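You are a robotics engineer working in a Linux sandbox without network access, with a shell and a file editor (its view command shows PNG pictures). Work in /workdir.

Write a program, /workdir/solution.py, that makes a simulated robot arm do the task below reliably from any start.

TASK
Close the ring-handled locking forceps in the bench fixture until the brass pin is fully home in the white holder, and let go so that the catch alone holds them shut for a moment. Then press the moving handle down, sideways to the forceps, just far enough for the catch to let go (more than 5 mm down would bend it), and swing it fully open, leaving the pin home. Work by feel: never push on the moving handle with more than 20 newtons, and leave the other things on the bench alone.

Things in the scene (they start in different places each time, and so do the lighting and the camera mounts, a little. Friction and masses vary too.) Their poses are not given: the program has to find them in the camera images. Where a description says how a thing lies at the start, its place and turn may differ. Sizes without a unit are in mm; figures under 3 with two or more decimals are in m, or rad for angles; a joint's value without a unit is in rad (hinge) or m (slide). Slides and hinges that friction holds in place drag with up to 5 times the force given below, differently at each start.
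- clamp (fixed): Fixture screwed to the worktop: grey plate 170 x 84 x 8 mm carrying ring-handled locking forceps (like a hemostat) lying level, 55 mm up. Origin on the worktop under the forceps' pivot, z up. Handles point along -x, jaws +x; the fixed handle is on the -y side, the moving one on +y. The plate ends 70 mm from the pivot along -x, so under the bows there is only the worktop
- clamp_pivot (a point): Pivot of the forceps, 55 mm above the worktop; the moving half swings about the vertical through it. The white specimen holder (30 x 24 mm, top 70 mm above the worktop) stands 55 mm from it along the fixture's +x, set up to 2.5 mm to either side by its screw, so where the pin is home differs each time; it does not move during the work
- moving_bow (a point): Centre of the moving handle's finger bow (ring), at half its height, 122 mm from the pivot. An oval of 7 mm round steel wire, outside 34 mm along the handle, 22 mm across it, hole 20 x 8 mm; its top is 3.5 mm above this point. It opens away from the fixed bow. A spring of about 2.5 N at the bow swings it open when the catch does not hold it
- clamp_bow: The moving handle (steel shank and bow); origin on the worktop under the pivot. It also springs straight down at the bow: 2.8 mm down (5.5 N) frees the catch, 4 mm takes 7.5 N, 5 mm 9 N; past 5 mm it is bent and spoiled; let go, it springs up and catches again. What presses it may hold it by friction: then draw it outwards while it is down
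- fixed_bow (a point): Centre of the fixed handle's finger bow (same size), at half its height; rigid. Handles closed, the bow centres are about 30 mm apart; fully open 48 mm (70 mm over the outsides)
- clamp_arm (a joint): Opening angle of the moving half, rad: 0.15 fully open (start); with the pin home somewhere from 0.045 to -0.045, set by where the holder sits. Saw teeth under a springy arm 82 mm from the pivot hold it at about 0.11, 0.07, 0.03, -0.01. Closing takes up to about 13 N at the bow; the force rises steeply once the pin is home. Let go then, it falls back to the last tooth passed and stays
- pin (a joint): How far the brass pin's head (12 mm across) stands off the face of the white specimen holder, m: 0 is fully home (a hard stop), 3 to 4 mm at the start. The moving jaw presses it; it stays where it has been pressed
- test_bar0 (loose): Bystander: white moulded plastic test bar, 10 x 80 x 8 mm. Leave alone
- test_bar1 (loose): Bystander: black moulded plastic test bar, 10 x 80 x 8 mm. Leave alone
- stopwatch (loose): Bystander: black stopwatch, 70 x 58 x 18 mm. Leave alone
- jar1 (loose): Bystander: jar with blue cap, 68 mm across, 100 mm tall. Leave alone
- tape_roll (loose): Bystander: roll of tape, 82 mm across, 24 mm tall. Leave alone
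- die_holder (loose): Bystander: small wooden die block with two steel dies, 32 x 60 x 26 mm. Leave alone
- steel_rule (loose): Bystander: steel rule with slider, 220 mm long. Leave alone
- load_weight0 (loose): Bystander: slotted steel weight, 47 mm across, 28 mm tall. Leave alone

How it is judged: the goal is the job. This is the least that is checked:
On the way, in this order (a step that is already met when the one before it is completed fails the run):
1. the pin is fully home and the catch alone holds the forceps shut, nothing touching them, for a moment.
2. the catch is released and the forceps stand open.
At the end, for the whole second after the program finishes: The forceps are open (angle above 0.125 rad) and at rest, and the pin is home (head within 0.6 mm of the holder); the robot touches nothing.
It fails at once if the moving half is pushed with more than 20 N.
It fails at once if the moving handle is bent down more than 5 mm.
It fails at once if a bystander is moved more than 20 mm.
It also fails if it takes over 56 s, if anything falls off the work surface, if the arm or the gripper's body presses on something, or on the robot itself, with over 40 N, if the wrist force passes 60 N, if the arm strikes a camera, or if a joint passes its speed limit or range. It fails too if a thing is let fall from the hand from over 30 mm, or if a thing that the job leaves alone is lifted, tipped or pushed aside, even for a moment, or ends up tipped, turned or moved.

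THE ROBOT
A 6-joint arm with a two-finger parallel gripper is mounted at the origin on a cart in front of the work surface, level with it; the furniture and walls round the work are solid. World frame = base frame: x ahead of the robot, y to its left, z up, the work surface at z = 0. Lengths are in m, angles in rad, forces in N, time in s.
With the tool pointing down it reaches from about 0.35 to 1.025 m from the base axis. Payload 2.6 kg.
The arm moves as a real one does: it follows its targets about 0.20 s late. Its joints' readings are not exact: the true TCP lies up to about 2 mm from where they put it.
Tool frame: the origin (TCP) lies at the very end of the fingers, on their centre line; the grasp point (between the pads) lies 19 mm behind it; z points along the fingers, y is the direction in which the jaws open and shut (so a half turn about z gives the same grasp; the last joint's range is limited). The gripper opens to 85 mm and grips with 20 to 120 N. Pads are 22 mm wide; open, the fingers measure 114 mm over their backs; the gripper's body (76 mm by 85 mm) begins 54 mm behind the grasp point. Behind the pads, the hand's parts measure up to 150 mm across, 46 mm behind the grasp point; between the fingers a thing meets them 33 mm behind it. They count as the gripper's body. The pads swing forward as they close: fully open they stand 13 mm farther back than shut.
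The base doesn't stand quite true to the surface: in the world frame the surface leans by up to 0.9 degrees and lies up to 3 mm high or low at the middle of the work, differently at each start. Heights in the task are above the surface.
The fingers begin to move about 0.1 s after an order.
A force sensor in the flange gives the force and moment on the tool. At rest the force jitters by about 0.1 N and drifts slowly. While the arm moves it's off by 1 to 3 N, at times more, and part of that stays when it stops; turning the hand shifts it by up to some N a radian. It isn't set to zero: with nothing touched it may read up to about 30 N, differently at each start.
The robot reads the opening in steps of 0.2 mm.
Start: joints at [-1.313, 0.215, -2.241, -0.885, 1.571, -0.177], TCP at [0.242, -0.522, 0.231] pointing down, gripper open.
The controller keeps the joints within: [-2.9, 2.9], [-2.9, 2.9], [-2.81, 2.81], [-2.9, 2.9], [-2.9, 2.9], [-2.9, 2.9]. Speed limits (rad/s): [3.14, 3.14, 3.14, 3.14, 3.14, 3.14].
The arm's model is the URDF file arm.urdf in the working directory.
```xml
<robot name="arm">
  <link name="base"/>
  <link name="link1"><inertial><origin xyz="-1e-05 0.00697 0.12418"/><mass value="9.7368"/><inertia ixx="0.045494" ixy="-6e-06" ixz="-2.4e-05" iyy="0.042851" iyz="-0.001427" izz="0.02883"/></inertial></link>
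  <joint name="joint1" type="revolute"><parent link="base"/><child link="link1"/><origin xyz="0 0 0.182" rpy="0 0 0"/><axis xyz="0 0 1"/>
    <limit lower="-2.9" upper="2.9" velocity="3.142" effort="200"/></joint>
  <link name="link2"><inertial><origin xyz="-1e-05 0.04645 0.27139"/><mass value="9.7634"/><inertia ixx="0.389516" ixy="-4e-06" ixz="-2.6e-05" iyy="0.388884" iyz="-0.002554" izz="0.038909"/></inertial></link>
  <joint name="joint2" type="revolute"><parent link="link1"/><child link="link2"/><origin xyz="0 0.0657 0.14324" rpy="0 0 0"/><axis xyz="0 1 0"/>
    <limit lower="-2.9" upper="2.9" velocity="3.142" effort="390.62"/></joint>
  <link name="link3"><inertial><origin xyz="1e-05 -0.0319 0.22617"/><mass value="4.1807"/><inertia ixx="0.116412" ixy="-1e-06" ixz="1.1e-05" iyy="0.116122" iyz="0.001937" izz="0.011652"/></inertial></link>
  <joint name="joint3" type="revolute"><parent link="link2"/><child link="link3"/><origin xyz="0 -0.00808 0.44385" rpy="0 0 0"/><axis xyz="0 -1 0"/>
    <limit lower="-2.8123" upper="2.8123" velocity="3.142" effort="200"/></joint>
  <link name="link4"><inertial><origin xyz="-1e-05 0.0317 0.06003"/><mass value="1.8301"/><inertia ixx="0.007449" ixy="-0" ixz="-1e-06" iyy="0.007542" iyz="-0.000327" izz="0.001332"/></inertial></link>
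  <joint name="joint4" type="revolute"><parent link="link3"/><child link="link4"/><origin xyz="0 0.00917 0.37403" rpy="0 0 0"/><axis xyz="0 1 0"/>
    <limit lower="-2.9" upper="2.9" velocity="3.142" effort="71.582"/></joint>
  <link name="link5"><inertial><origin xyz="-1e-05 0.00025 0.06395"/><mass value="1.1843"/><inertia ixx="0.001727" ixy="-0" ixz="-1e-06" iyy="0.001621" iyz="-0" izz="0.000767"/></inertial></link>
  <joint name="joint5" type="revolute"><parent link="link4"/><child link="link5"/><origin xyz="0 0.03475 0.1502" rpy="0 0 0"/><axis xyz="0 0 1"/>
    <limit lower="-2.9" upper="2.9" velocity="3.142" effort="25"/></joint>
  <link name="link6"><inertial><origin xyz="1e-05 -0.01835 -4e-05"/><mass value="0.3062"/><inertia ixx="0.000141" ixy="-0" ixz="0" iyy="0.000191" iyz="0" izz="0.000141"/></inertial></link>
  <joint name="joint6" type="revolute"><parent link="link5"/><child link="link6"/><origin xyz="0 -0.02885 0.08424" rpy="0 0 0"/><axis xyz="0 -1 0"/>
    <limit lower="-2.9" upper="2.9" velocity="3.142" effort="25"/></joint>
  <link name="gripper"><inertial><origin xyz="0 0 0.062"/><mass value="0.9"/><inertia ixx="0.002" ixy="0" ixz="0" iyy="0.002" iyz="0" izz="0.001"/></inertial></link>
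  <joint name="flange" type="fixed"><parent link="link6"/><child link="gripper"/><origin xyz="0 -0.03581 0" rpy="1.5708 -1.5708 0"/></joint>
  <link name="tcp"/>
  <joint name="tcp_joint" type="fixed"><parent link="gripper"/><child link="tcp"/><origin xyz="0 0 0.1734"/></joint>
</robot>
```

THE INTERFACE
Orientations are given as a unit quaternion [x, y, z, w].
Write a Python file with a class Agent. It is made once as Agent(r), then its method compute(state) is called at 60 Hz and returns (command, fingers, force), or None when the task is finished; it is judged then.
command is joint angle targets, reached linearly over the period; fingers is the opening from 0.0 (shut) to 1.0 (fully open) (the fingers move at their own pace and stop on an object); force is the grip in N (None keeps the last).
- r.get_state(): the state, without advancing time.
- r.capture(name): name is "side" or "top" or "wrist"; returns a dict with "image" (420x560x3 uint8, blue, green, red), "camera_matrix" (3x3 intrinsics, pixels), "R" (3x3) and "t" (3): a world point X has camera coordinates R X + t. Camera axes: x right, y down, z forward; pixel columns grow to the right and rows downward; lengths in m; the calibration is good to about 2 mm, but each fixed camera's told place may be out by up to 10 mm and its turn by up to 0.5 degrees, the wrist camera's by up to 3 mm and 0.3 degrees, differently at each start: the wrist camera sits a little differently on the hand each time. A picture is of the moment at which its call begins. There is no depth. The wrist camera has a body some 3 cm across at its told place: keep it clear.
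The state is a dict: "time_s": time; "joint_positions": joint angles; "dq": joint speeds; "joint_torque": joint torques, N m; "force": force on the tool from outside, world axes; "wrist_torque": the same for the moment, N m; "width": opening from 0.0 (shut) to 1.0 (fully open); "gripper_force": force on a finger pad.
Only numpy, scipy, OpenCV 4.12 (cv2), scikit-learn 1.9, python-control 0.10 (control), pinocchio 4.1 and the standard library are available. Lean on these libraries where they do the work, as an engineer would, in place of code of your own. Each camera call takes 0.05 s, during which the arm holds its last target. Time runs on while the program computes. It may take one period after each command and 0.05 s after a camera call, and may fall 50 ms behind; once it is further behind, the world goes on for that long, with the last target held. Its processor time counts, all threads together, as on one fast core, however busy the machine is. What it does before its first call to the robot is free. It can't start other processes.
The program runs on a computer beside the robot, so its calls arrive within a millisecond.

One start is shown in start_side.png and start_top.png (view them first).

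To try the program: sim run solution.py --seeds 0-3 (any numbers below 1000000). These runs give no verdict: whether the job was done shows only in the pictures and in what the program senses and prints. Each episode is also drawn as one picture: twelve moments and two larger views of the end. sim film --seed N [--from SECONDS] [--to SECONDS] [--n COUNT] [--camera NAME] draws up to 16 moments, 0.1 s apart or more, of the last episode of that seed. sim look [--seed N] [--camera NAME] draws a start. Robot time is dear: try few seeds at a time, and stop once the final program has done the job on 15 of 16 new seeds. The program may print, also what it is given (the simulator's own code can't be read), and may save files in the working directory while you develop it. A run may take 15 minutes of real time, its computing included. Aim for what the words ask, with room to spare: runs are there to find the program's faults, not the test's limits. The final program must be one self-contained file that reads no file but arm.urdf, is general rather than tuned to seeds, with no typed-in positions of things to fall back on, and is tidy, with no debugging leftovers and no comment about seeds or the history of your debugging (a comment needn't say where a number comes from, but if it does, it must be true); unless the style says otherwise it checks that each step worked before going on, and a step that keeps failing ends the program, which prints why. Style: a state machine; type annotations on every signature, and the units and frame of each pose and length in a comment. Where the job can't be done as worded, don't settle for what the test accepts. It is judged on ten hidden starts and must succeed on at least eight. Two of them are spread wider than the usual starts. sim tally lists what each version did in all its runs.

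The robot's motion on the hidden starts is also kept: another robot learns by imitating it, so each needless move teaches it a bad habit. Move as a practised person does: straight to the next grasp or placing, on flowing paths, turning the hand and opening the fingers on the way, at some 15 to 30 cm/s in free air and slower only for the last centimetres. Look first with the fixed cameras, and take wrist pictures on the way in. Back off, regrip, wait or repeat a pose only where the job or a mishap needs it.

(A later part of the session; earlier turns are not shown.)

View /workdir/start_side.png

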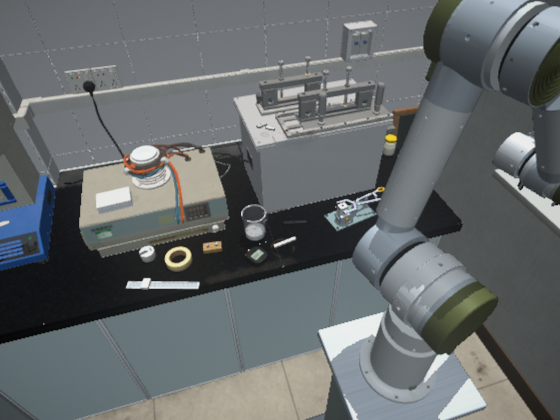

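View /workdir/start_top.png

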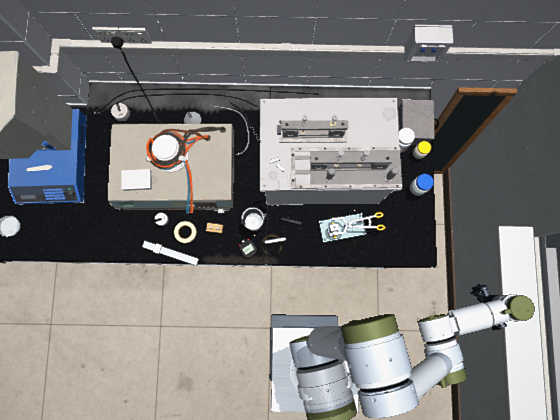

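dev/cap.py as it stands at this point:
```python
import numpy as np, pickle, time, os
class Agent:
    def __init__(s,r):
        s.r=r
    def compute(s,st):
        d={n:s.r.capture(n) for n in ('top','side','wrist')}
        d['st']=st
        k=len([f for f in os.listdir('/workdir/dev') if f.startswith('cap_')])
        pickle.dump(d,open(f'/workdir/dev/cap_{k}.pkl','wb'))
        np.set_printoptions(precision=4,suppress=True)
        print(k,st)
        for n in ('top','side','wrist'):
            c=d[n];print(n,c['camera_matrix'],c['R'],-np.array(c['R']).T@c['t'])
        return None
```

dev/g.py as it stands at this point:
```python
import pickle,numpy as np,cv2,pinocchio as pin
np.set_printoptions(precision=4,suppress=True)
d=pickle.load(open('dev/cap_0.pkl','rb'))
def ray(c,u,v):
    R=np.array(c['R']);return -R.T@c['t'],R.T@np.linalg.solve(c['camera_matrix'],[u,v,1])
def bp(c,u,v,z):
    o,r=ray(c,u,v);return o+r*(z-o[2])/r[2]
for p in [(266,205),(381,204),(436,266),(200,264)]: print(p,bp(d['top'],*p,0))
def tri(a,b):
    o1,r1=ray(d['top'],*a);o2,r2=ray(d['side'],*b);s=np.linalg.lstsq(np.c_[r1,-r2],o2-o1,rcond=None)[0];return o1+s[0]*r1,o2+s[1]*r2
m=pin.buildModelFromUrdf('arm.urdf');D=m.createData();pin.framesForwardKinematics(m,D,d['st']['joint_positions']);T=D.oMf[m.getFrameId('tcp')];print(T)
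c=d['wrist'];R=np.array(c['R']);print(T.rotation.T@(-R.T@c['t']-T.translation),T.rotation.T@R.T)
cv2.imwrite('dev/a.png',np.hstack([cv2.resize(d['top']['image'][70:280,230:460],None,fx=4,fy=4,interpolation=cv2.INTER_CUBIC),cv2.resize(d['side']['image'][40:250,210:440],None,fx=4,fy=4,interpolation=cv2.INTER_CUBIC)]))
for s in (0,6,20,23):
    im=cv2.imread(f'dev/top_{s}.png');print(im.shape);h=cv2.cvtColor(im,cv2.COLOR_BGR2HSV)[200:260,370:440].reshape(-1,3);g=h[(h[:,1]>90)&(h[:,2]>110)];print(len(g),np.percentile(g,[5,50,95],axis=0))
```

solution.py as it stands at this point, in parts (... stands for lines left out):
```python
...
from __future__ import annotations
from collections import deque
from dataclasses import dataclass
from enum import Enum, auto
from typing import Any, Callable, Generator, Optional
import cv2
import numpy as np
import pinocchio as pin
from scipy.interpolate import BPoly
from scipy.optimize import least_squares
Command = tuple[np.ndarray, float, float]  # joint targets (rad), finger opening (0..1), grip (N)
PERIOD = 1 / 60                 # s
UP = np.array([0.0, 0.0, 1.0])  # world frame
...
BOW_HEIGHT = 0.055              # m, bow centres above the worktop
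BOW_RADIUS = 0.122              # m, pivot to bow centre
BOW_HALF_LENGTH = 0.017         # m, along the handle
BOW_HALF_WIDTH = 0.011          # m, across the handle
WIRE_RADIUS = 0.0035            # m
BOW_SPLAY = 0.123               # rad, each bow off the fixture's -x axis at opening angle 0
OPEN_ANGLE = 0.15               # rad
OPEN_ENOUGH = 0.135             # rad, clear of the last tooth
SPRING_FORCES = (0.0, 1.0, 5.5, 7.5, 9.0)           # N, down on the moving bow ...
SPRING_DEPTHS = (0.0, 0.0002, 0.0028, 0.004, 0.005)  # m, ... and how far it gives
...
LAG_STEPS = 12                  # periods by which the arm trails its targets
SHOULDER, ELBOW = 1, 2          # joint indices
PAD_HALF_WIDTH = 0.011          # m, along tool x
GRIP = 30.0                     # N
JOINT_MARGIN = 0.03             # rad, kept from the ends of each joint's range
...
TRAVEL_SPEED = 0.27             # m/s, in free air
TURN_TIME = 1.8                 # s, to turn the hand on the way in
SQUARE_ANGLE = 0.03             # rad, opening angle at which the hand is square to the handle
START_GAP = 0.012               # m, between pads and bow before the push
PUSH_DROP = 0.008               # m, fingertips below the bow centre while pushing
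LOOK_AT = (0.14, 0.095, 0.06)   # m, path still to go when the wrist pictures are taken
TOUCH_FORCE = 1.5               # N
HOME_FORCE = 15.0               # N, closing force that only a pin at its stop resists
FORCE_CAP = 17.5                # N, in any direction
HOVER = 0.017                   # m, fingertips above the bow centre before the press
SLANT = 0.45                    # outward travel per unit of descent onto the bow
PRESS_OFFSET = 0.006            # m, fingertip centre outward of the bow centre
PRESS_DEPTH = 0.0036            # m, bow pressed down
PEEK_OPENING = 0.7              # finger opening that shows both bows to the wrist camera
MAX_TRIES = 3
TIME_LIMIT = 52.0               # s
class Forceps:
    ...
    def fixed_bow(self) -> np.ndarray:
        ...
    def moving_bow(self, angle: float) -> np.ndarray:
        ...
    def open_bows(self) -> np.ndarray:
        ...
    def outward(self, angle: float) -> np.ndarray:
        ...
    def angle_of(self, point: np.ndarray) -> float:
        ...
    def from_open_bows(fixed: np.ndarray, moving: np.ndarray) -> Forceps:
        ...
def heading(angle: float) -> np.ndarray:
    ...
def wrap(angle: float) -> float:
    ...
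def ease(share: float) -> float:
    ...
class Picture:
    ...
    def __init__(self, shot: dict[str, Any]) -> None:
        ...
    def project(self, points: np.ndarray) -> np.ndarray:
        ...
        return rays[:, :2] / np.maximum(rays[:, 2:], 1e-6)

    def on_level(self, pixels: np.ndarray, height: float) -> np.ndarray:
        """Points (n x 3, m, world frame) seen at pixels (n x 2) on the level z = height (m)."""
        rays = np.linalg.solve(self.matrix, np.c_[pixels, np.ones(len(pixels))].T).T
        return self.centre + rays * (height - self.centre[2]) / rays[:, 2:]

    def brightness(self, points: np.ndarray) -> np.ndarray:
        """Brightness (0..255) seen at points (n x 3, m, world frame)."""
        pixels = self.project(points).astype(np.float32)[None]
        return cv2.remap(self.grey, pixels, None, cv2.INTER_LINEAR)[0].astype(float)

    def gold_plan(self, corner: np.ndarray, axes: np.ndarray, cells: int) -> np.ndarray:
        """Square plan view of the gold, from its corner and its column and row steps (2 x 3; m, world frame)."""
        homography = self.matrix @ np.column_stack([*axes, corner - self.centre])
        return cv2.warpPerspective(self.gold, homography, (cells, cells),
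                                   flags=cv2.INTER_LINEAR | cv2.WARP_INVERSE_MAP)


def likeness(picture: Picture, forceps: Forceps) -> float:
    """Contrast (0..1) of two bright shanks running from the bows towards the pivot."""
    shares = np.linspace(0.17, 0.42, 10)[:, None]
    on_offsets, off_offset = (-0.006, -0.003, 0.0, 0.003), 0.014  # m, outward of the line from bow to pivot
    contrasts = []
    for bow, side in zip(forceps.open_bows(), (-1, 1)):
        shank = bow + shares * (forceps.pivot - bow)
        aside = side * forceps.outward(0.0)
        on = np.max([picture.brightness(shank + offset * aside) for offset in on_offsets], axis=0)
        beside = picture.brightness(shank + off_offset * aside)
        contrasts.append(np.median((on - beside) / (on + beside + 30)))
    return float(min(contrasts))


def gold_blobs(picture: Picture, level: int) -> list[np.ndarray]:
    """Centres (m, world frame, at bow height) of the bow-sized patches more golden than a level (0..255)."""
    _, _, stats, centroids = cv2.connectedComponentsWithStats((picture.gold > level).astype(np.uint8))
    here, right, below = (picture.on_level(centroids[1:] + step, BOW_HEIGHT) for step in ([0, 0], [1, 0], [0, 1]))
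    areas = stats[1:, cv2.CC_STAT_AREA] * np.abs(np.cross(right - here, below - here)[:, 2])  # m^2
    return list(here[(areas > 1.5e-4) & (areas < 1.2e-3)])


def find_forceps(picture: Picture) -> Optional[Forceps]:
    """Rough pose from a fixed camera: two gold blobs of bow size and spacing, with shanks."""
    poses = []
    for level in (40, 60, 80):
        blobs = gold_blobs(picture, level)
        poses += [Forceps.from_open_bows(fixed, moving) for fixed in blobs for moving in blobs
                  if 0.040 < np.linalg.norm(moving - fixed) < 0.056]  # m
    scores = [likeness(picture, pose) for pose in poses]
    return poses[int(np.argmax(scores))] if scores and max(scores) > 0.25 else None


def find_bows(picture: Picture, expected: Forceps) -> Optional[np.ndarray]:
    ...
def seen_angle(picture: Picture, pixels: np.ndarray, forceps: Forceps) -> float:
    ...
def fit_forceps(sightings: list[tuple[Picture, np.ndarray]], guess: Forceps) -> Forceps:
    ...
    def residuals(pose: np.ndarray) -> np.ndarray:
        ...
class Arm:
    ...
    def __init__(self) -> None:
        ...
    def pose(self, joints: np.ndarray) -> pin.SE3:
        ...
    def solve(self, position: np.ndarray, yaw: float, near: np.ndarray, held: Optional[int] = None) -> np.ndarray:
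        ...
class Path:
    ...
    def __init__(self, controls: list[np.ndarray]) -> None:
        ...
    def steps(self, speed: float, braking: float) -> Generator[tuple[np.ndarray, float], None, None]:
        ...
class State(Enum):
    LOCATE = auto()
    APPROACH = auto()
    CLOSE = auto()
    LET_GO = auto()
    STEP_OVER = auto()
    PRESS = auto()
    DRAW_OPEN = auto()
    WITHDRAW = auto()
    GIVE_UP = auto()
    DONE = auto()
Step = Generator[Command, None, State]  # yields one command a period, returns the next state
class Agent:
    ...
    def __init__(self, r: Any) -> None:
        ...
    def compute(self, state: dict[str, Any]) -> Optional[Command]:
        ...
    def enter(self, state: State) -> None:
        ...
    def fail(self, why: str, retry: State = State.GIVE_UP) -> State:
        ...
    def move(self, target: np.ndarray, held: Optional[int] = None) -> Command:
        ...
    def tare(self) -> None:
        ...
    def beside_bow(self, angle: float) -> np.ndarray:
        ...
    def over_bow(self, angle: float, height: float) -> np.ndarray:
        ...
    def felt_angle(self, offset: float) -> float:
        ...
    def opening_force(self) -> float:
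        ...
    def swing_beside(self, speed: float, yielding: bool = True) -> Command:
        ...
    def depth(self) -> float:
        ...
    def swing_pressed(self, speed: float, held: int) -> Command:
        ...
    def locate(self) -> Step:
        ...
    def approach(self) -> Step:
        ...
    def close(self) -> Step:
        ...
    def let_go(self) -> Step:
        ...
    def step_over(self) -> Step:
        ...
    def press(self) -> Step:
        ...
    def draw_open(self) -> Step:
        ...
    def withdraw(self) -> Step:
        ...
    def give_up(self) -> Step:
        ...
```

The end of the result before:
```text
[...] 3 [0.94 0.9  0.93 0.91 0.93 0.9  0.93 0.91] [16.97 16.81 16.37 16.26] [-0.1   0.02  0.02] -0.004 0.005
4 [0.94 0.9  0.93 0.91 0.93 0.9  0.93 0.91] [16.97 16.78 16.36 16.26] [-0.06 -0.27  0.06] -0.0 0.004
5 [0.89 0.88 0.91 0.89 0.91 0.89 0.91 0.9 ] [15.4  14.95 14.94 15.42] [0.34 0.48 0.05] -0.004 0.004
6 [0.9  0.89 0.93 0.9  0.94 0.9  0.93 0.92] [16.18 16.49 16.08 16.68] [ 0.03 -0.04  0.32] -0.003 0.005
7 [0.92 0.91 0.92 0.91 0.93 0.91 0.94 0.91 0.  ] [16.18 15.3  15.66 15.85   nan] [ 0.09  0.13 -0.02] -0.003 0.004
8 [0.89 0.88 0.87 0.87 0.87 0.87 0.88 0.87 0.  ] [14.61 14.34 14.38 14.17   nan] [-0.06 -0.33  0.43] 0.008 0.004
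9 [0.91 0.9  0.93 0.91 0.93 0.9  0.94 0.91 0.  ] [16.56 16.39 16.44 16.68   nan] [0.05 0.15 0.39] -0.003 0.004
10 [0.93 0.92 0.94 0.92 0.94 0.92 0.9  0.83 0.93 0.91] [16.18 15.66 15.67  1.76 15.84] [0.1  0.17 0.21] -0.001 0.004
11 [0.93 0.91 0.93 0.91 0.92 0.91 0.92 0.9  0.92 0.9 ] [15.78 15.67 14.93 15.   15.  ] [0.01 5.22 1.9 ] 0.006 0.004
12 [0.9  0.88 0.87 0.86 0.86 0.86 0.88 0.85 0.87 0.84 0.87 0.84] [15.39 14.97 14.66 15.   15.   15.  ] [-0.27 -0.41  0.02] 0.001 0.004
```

```bash
cd /workdir; sed -i 's/max(scores) > 0.25/max(scores) > 0.35/' solution.py; sim run solution.py --seeds 7000-7003 | grep -v "drawn, pic"; sim run solution.py --seeds 7004-7007 | grep -v "drawn, pic"
```

```text
seed 7000: ran (18.17 s)
  peaks (forces smoothed over 0.04 s; joint_speed as a share of its limit): {'wrist_N': 15.3, 'joint_speed': 0.64}
  printed:
    8.9 s: pin home at 15.1 N
    10.0 s: catch holds at 0.002 rad
    15.5 s: bow drawn out, at most 3.7 mm and 6.6 N down
    16.8 s: forceps stand open at 0.149 rad
seed 7001: ran (18.45 s)
  peaks (forces smoothed over 0.04 s; joint_speed as a share of its limit): {'wrist_N': 14.98, 'joint_speed': 0.58}
  printed:
    9.2 s: pin home at 15.0 N
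    10.6 s: catch holds at -0.003 rad
    15.8 s: bow drawn out, at most 3.6 mm and 6.5 N down
    17.1 s: forceps stand open at 0.150 rad
seed 7002: ran (18.37 s)
  peaks (forces smoothed over 0.04 s; joint_speed as a share of its limit): {'wrist_N': 15.09, 'joint_speed': 0.57}
  printed:
    9.2 s: pin home at 15.0 N
    10.6 s: catch holds at -0.005 rad
    15.7 s: bow drawn out, at most 3.7 mm and 6.7 N down
    17.0 s: forceps stand open at 0.151 rad
seed 7003: ran (1.65 s)
  peaks (forces smoothed over 0.04 s; joint_speed as a share of its limit): {'wrist_N': 0.05, 'joint_speed': 0.0}
  printed:
    0.1 s: LOCATE failed: the fixed cameras show no forceps
    0.2 s: LOCATE failed: the fixed cameras show no forceps
    0.3 s: LOCATE failed: the fixed cameras show no forceps
    Stopping: the job is not confirmed done.
4 run
seed 7004: ran (17.1 s)
  peaks (forces smoothed over 0.04 s; joint_speed as a share of its limit): {'wrist_N': 15.34, 'joint_speed': 0.65}
  printed:
    8.5 s: pin home at 15.0 N
    9.5 s: catch holds at 0.008 rad
    14.4 s: bow drawn out, at most 3.6 mm and 6.3 N down
    15.8 s: forceps stand open at 0.154 rad
seed 7005: ran (17.65 s)
  peaks (forces smoothed over 0.04 s; joint_speed as a share of its limit): {'wrist_N': 14.96, 'joint_speed': 0.6}
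  printed:
    8.6 s: pin home at 15.0 N
    9.7 s: catch holds at 0.007 rad
    15.0 s: bow drawn out, at most 3.6 mm and 6.7 N down
    16.3 s: forceps stand open at 0.150 rad
seed 7006: ran (19.2 s)
  peaks (forces smoothed over 0.04 s; joint_speed as a share of its limit): {'wrist_N': 15.14, 'joint_speed': 0.56}
  printed:
    9.8 s: pin home at 15.0 N
    11.3 s: catch holds at -0.003 rad
    16.5 s: bow drawn out, at most 3.6 mm and 6.8 N down
    17.9 s: forceps stand open at 0.154 rad
seed 7007: ran (17.32 s)
  peaks (forces smoothed over 0.04 s; joint_speed as a share of its limit): {'wrist_N': 15.18, 'joint_speed': 0.55}
  printed:
    8.6 s: pin home at 15.0 N
    9.7 s: catch holds at -0.000 rad
    14.6 s: bow drawn out, at most 3.8 mm and 6.9 N down
    16.0 s: forceps stand open at 0.154 rad
4 run
```

```bash
cd /workdir; sim run dev/cap.py --seeds 7003 >/dev/null; python3 - <<'E'
import pickle,sys;sys.path.insert(0,'.')
from solution import *
d=pickle.load(open('dev/cap_1.pkl','rb'));P=Picture(d['top'])
for l in (25,40,60,80):
    B=gold_blobs(P,l);print(l,[b[:2].round(3) for b in B if .4<b[0]<.66 and b[1]<0],[(round(np.linalg.norm(a-b),3),round(likeness(P,Forceps.from_open_bows(a,b)),2)) for a in B for b in B if .036<np.linalg.norm(a-b)<.06][:12])
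c=lambda i:cv2.resize(i[170:275,320:460],None,fx=4,fy=4,interpolation=cv2.INTER_NEAREST)
cv2.imwrite('dev/b.png',np.hstack([d['top']['image'],c(d['top']['image']),c(cv2.cvtColor(cv2.add(P.gold,P.gold),8))]))
E
```

View /workdir/dev/b.png

```text
25 [array([ 0.515, -0.493]), array([ 0.466, -0.49 ])] [(np.float64(0.049), 0.2), (np.float64(0.049), 0.0)]
40 [array([ 0.514, -0.492]), array([ 0.466, -0.49 ])] [(np.float64(0.044), 0.04), (np.float64(0.044), -0.0), (np.float64(0.049), 0.28), (np.float64(0.049), 0.0)]
60 [array([ 0.515, -0.493]), array([ 0.465, -0.491])] [(np.float64(0.05), 0.21), (np.float64(0.05), 0.0)]
80 [array([ 0.514, -0.493]), array([ 0.465, -0.49 ])] [(np.float64(0.049), 0.2), (np.float64(0.049), 0.0)]
```

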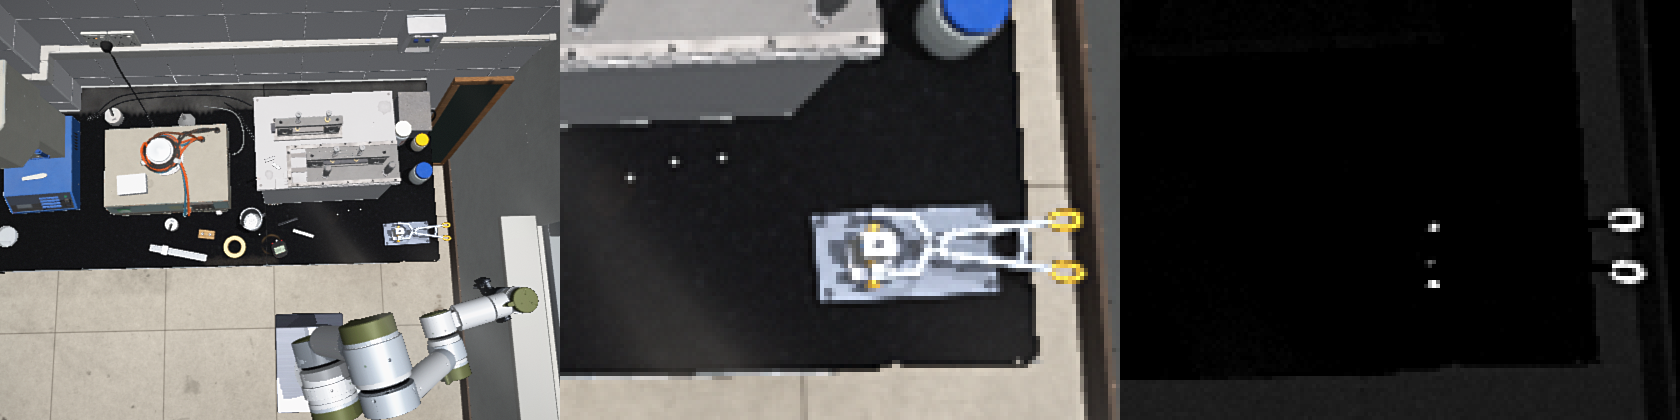

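```bash
cd /workdir; python3 - <<'E'
s=open('solution.py').read()
def rep(a,b):
    global s
    assert s.count(a)==1,(s.count(a),a);s=s.replace(a,b)
def cut(a,b,new):
    global s
    s=s[:s.index(a)]+new+s[s.index(b):]
cut("    def brightness(","    def gold_plan",'''    def sample(self, layer: np.ndarray, points: np.ndarray) -> np.ndarray:
        """Values (0..255) of the grey or the gold layer seen at points (n x 3, m, world frame)."""
        pixels = self.project(points).astype(np.float32)[None]
        return cv2.remap(layer, pixels, None, cv2.INTER_LINEAR)[0].astype(float)

''')
cut("def likeness","def gold_blobs",'''def likeness(picture: Picture, forceps: Forceps) -> float:
    """Score (at most 1) for gold all round both bows and a plate paler than the worktop beside it."""
    along, across = heading(forceps.yaw), heading(forceps.yaw + np.pi / 2)
    turns = np.linspace(0.0, 2 * np.pi, 16, endpoint=False)[:, None]
    wire = ((BOW_HALF_LENGTH - WIRE_RADIUS) * np.cos(turns) * along
            + (BOW_HALF_WIDTH - WIRE_RADIUS) * np.sin(turns) * across)  # m, world axes, from a bow's centre
    gold = min(np.median(picture.sample(picture.gold, bow + wire)) for bow in forceps.open_bows())
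    spine = forceps.pivot + np.linspace(-0.02, 0.08, 16)[:, None] * along  # m, world frame
    greys = [np.median(picture.sample(picture.grey, spine + aside * across))
             for aside in (-0.065, -0.025, 0.0, 0.025, 0.065)]  # m, along fixture y
    plate, worktop = min(greys[1:-1]), min(greys[0], greys[-1])
    return float(min(gold / 80, 1.0) * (plate - worktop) / (plate + worktop + 10))


''')
rep("max(scores) > 0.35","max(scores) > 0.15")
rep("of bow size and spacing, with shanks.","of bow size and spacing, in line with the plate.")
open('solution.py','w').write(s)
E
for s in $(seq 104 260) 7003 5000 5003; do p=$(sim look --seed $s --camera top | cut -d" " -f2); mv $p dev/top_$s.png; done
cat > dev/t5.py <<'E'
import sys,pickle,glob,time;sys.path[:0]=['.','dev']
import solution
from solution import *
np.set_printoptions(precision=2,suppress=True,linewidth=170)
d=pickle.load(open('dev/cap_0.pkl','rb'));E=[];lk=solution.likeness
for n in glob.glob('dev/top_*.png'):
    sc=[];solution.likeness=lambda p,f:(sc.append((lk(p,f),f)),sc[-1][0])[1]
    c=dict(d['top']);c['image']=cv2.imread(n);t=time.time();f=find_forceps(Picture(c));t=time.time()-t
    if f is None: print(n,'none',max([0]+[x for x,_ in sc]));continue
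    E.append([int(n[8:-4]),*f.fixed_bow()[:2],np.degrees(f.yaw)%360,max(x for x,_ in sc),max([0]+[x for x,h in sc if np.linalg.norm(h.pivot-f.pivot)>.04]),t*1e3])
E=np.array(E);print(len(E),E.min(0),E.max(0),E[E.argmin(0),0],E[E.argmax(0),0],np.sort(E[:,4])[:8],np.sort(E[:,5])[-8:],np.sort(E[:,4]-E[:,5])[:8],sep='\n')
E
python3 dev/t5.py
```

```text
264
[ 0.    0.47 -0.47 91.36  0.45  0.    2.27]
[7003.      0.67   -0.13  123.13    0.82    0.47    9.12]
[   0.   40. 7003.  157.   90.  186.  191.]
[7003.  240.  172.   99.  187.  187.  104.]
[0.45 0.45 0.52 0.52 0.54 0.55 0.56 0.56]
[0.34 0.36 0.36 0.37 0.38 0.41 0.45 0.47]
[0.22 0.26 0.27 0.3  0.3  0.3  0.3  0.32]
```

```bash
cd /workdir; sed -i 's/np.median(picture.sample(picture.gold, bow + wire))/np.percentile(picture.sample(picture.gold, bow + wire), 25)/' solution.py; python3 dev/t5.py; for s in 7003 5003 240; do sim run solution.py --seeds $s | grep -v "1 run"; done
```

```text
264
[ 0.    0.47 -0.47 91.36  0.45  0.    2.87]
[7003.      0.67   -0.13  123.13    0.82    0.41    9.25]
[   0.   40. 7003.  157.   90.  186.   42.]
[7003.  240.  172.   99.  187.  115.  104.]
[0.45 0.45 0.52 0.52 0.52 0.54 0.55 0.56]
[0.33 0.34 0.34 0.36 0.36 0.37 0.38 0.41]
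[0.22 0.26 0.27 0.3  0.3  0.3  0.32 0.32]
seed 7003: ran (16.92 s)
  peaks (forces smoothed over 0.04 s; joint_speed as a share of its limit): {'wrist_N': 15.48, 'joint_speed': 0.62}
  printed:
    8.7 s: pin home at 15.0 N
    9.8 s: catch holds at 0.000 rad
    14.2 s: bow drawn out, at most 3.6 mm and 6.4 N down
    15.6 s: forceps stand open at 0.152 rad
seed 7003 drawn, picture: /workdir/pics/film_31_7003.png
seed 5003: ran (17.97 s)
  peaks (forces smoothed over 0.04 s; joint_speed as a share of its limit): {'wrist_N': 15.27, 'joint_speed': 0.63}
  printed:
    8.9 s: pin home at 15.0 N
    10.0 s: catch holds at -0.000 rad
    15.3 s: bow drawn out, at most 3.6 mm and 6.4 N down
    16.6 s: forceps stand open at 0.147 rad
seed 5003 drawn, picture: /workdir/pics/film_32_5003.png
seed 240: ran (17.57 s)
  peaks (forces smoothed over 0.04 s; joint_speed as a share of its limit): {'wrist_N': 15.41, 'joint_speed': 0.55}
  printed:
    8.5 s: pin home at 15.1 N
    9.7 s: catch holds at 0.006 rad
    14.9 s: bow drawn out, at most 3.6 mm and 6.9 N down
    16.2 s: forceps stand open at 0.152 rad
seed 240 drawn, picture: /workdir/pics/film_33_240.png
```

```bash
cd /workdir; md5sum solution.py; for r in 81000-81003 81004-81007 81008-81011 81012-81015; do sim run solution.py --seeds $r > dev/out.txt; grep -v -e "printed" -e "4 run" dev/out.txt | sed 's/peaks (.*limit)//'; grep -q failed dev/out.txt && break; done; sim tally | tail -12
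```

```text
55feb8ef197a0bca6af2cf7285d2177b  solution.py
seed 81000: ran (18.55 s)
  : {'wrist_N': 15.15, 'joint_speed': 0.62}
    9.2 s: pin home at 15.0 N
    10.5 s: catch holds at -0.003 rad
    15.9 s: bow drawn out, at most 3.7 mm and 6.6 N down
    17.2 s: forceps stand open at 0.150 rad
seed 81001: ran (18.3 s)
  : {'wrist_N': 15.09, 'joint_speed': 0.54}
    8.9 s: pin home at 15.1 N
    10.1 s: catch holds at 0.011 rad
    15.6 s: bow drawn out, at most 3.8 mm and 6.9 N down
    16.9 s: forceps stand open at 0.150 rad
seed 81002: ran (18.03 s)
  : {'wrist_N': 14.84, 'joint_speed': 0.7}
    8.9 s: pin home at 15.0 N
    10.1 s: catch holds at -0.004 rad
    15.3 s: bow drawn out, at most 3.6 mm and 6.6 N down
    16.7 s: forceps stand open at 0.151 rad
seed 81003: ran (19.25 s)
  : {'wrist_N': 15.47, 'joint_speed': 0.54}
    9.7 s: pin home at 15.1 N
    10.9 s: catch holds at 0.006 rad
    16.6 s: bow drawn out, at most 3.7 mm and 6.9 N down
    17.9 s: forceps stand open at 0.150 rad
seed 81000 drawn, picture: /workdir/pics/film_37_81000.png
seed 81001 drawn, picture: /workdir/pics/film_37_81001.png
seed 81002 drawn, picture: /workdir/pics/film_37_81002.png
seed 81003 drawn, picture: /workdir/pics/film_37_81003.png
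seed 81004: ran (18.12 s)
  : {'wrist_N': 14.98, 'joint_speed': 0.6}
    8.9 s: pin home at 15.0 N
    10.2 s: catch holds at -0.003 rad
    15.4 s: bow drawn out, at most 3.6 mm and 6.5 N down
    16.8 s: forceps stand open at 0.152 rad
seed 81005: ran (18.27 s)
  : {'wrist_N': 14.93, 'joint_speed': 0.65}
    9.1 s: pin home at 15.1 N
    10.2 s: catch holds at -0.003 rad
    15.6 s: bow drawn out, at most 3.7 mm and 6.4 N down
    16.9 s: forceps stand open at 0.149 rad
seed 81006: ran (16.93 s)
  : {'wrist_N': 14.69, 'joint_speed': 0.61}
    8.2 s: pin home at 15.1 N
    9.2 s: catch holds at 0.008 rad
    14.2 s: bow drawn out, at most 3.6 mm and 6.6 N down
    15.6 s: forceps stand open at 0.151 rad
seed 81007: ran (18.83 s)
  : {'wrist_N': 15.14, 'joint_speed': 0.59}
    9.5 s: pin home at 15.0 N
    10.9 s: catch holds at -0.002 rad
    16.1 s: bow drawn out, at most 3.6 mm and 6.6 N down
    17.5 s: forceps stand open at 0.150 rad
seed 81004 drawn, picture: /workdir/pics/film_41_81004.png
seed 81005 drawn, picture: /workdir/pics/film_41_81005.png
seed 81006 drawn, picture: /workdir/pics/film_41_81006.png
seed 81007 drawn, picture: /workdir/pics/film_41_81007.png
seed 81008: ran (16.88 s)
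  : {'wrist_N': 14.58, 'joint_speed': 0.62}
    8.5 s: pin home at 15.1 N
    9.6 s: catch holds at 0.008 rad
    14.2 s: bow drawn out, at most 3.6 mm and 6.7 N down
    15.5 s: forceps stand open at 0.148 rad
seed 81009: ran (17.45 s)
  : {'wrist_N': 15.53, 'joint_speed': 0.64}
    8.6 s: pin home at 15.0 N
    9.7 s: catch holds at 0.005 rad
    14.8 s: bow drawn out, at most 3.6 mm and 7.1 N down
    16.1 s: forceps stand open at 0.147 rad
seed 81010: ran (17.92 s)
  : {'wrist_N': 15.25, 'joint_speed': 0.66}
    8.9 s: pin home at 15.1 N
    10.1 s: catch holds at -0.005 rad
    15.2 s: bow drawn out, at most 3.7 mm and 6.8 N down
    16.6 s: forceps stand open at 0.148 rad
seed 81011: ran (18.07 s)
  : {'wrist_N': 15.2, 'joint_speed': 0.54}
    9.0 s: pin home at 15.1 N
    10.2 s: catch holds at 0.001 rad
    15.4 s: bow drawn out, at most 3.7 mm and 6.7 N down
    16.7 s: forceps stand open at 0.150 rad
seed 81008 drawn, picture: /workdir/pics/film_45_81008.png
seed 81009 drawn, picture: /workdir/pics/film_45_81009.png
seed 81010 drawn, picture: /workdir/pics/film_45_81010.png
seed 81011 drawn, picture: /workdir/pics/film_45_81011.png
seed 81012: ran (17.2 s)
  : {'wrist_N': 14.9, 'joint_speed': 0.6}
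    9.0 s: pin home at 15.0 N
    10.4 s: catch holds at -0.004 rad
    14.5 s: bow drawn out, at most 3.6 mm and 6.2 N down
    15.8 s: forceps stand open at 0.151 rad
seed 81013: ran (19.15 s)
  : {'wrist_N': 15.23, 'joint_speed': 0.61}
    9.7 s: pin home at 15.1 N
    11.1 s: catch holds at -0.003 rad
    16.5 s: bow drawn out, at most 3.6 mm and 6.4 N down
    17.8 s: forceps stand open at 0.145 rad
seed 81014: ran (18.33 s)
  : {'wrist_N': 15.91, 'joint_speed': 0.65}
    9.5 s: pin home at 15.0 N
    10.8 s: catch holds at -0.003 rad
    15.7 s: bow drawn out, at most 3.7 mm and 6.6 N down
    17.0 s: forceps stand open at 0.151 rad
seed 81015: ran (17.22 s)
  : {'wrist_N': 15.62, 'joint_speed': 0.63}
    8.6 s: pin home at 15.1 N
    9.6 s: catch holds at 0.009 rad
    14.5 s: bow drawn out, at most 3.7 mm and 7.7 N down
    15.9 s: forceps stand open at 0.152 rad
seed 81012 drawn, picture: /workdir/pics/film_49_81012.png
seed 81013 drawn, picture: /workdir/pics/film_49_81013.png
seed 81014 drawn, picture: /workdir/pics/film_49_81014.png
seed 81015 drawn, picture: /workdir/pics/film_49_81015.png
version 1, dev/cap.py: 2 runs, on seeds 0,7003; peak wrist force 0 N, highest fall 0 mm, largest shift of a thing to be left alone 0 mm
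version 2, dev/x1.py: 1 runs, on seeds 0; peak wrist force 1 N, highest fall 0 mm, largest shift of a thing to be left alone 0 mm
version 3, dev/x2.py: 1 runs, on seeds 4; peak wrist force 16 N, highest fall 0 mm, largest shift of a thing to be left alone 0 mm
version 4, dev/run.py: 3 runs, on seeds 1,20,23; peak wrist force 15 N, highest fall 0 mm, largest shift of a thing to be left alone 0 mm
version 5, dev/run.py: 1 runs, on seeds 20; peak wrist force 15 N, highest fall 0 mm, largest shift of a thing to be left alone 0 mm
version 6, dev/run.py: 2 runs, on seeds 11,20; peak wrist force 15 N, highest fall 0 mm, largest shift of a thing to be left alone 0 mm
version 7, dev/run.py: 4 runs, on seeds 40,43-44,102; peak wrist force 15 N, highest fall 0 mm, largest shift of a thing to be left alone 0 mm
version 8, dev/run.py: 1 runs, on seeds 21; peak wrist force 15 N, highest fall 0 mm, largest shift of a thing to be left alone 0 mm
version 9, solution.py: 5 runs, on seeds 60,5000-5003; peak wrist force 15 N, highest fall 0 mm, largest shift of a thing to be left alone 0 mm
version 10, dev/run.py: 2 runs, on seeds 5000,5003; peak wrist force 15 N, highest fall 0 mm, largest shift of a thing to be left alone 0 mm
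version 11, solution.py: 8 runs, on seeds 7000-7007; peak wrist force 15 N, highest fall 0 mm, largest shift of a thing to be left alone 0 mm
version 12, solution.py as it stands: 19 runs, on seeds 240,5003,7003,81000-81015; peak wrist force 16 N, highest fall 0 mm, largest shift of a thing to be left alone 0 mm
```

```bash
cd /workdir; md5sum solution.py; grep -n -i -E "seed|pickle|debug|open\(" solution.py; python3 - <<'E'
import cv2,glob,numpy as np,ast
I=[cv2.resize(cv2.imread(glob.glob(f'pics/film_*_{s}.png')[0])[675:,:600],(400,300)) for s in range(81000,81016)]
cv2.imwrite('dev/b.png',np.vstack([np.hstack(I[i:i+4]) for i in range(0,16,4)]))
print('unannotated',[f.name for f in ast.walk(ast.parse(open('solution.py').read())) if isinstance(f,ast.FunctionDef) and (f.returns is None or any(a.annotation is None and a.arg!='self' for a in f.args.args))])
E
```

View /workdir/dev/b.png

```text
55feb8ef197a0bca6af2cf7285d2177b  solution.py
539:    def draw_open(self) -> Step:
unannotated []
```

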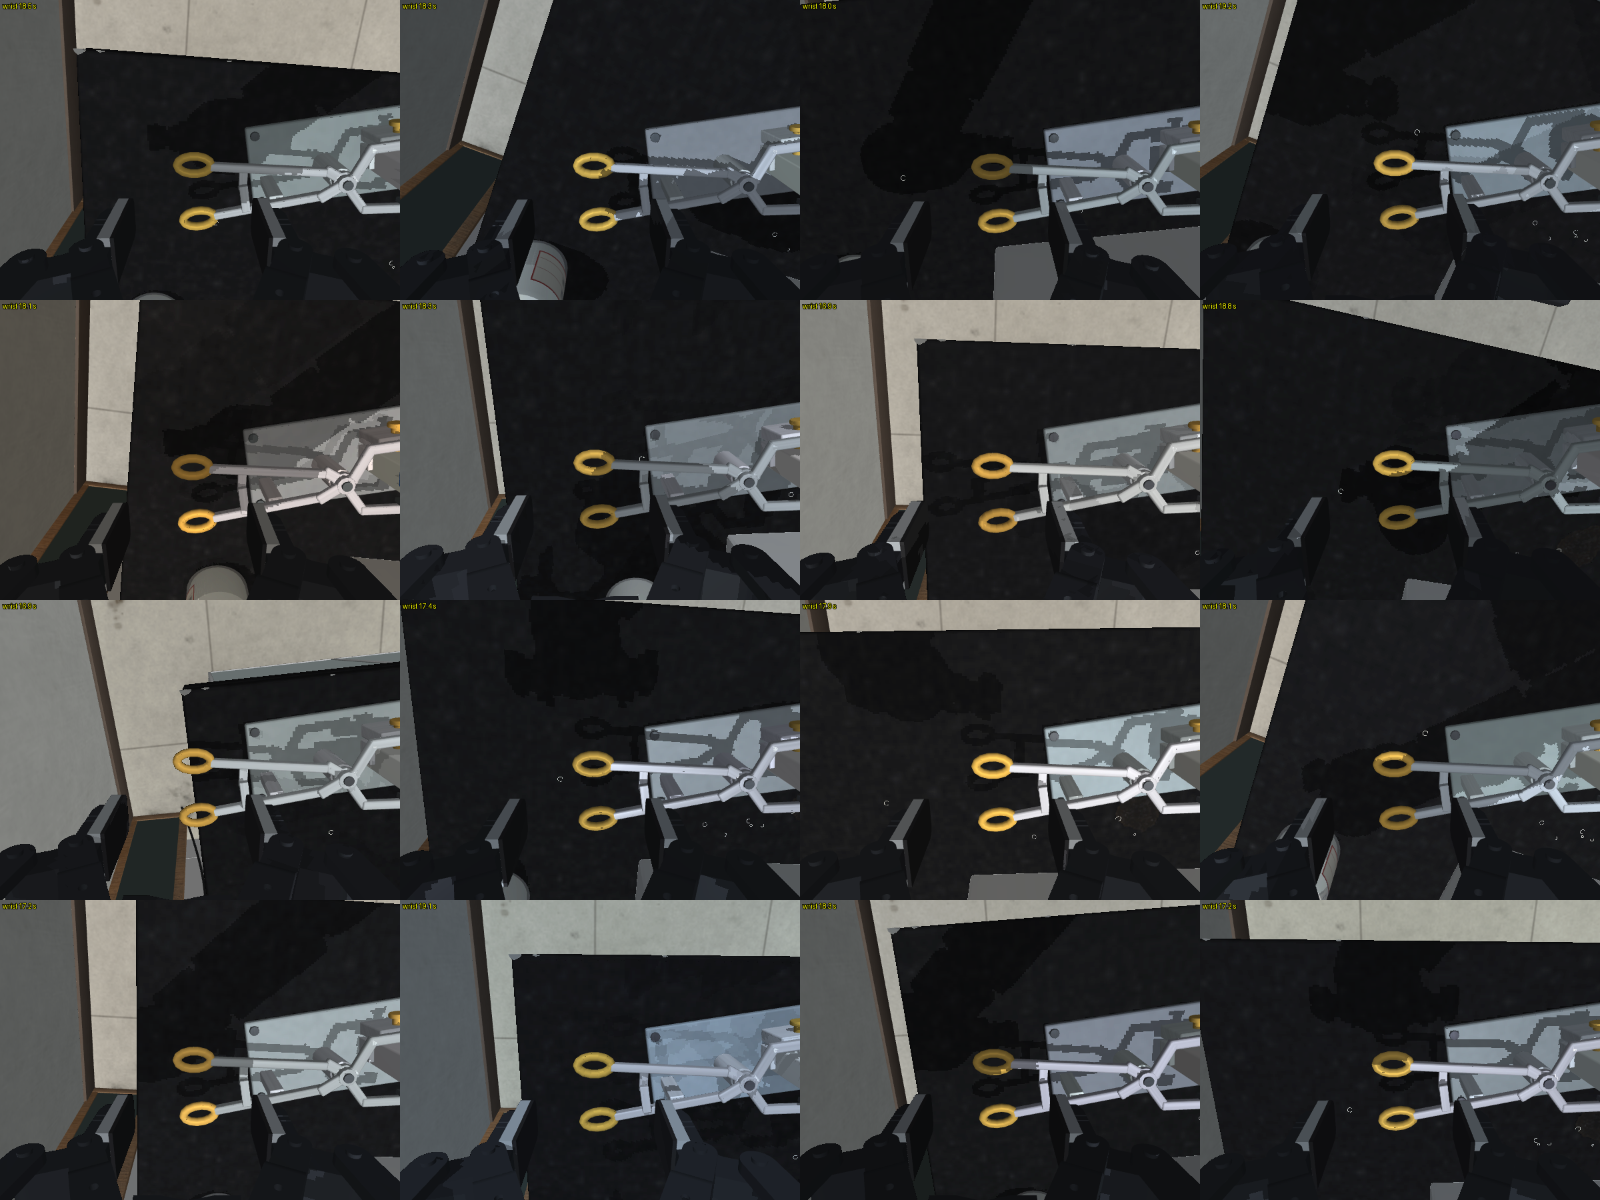

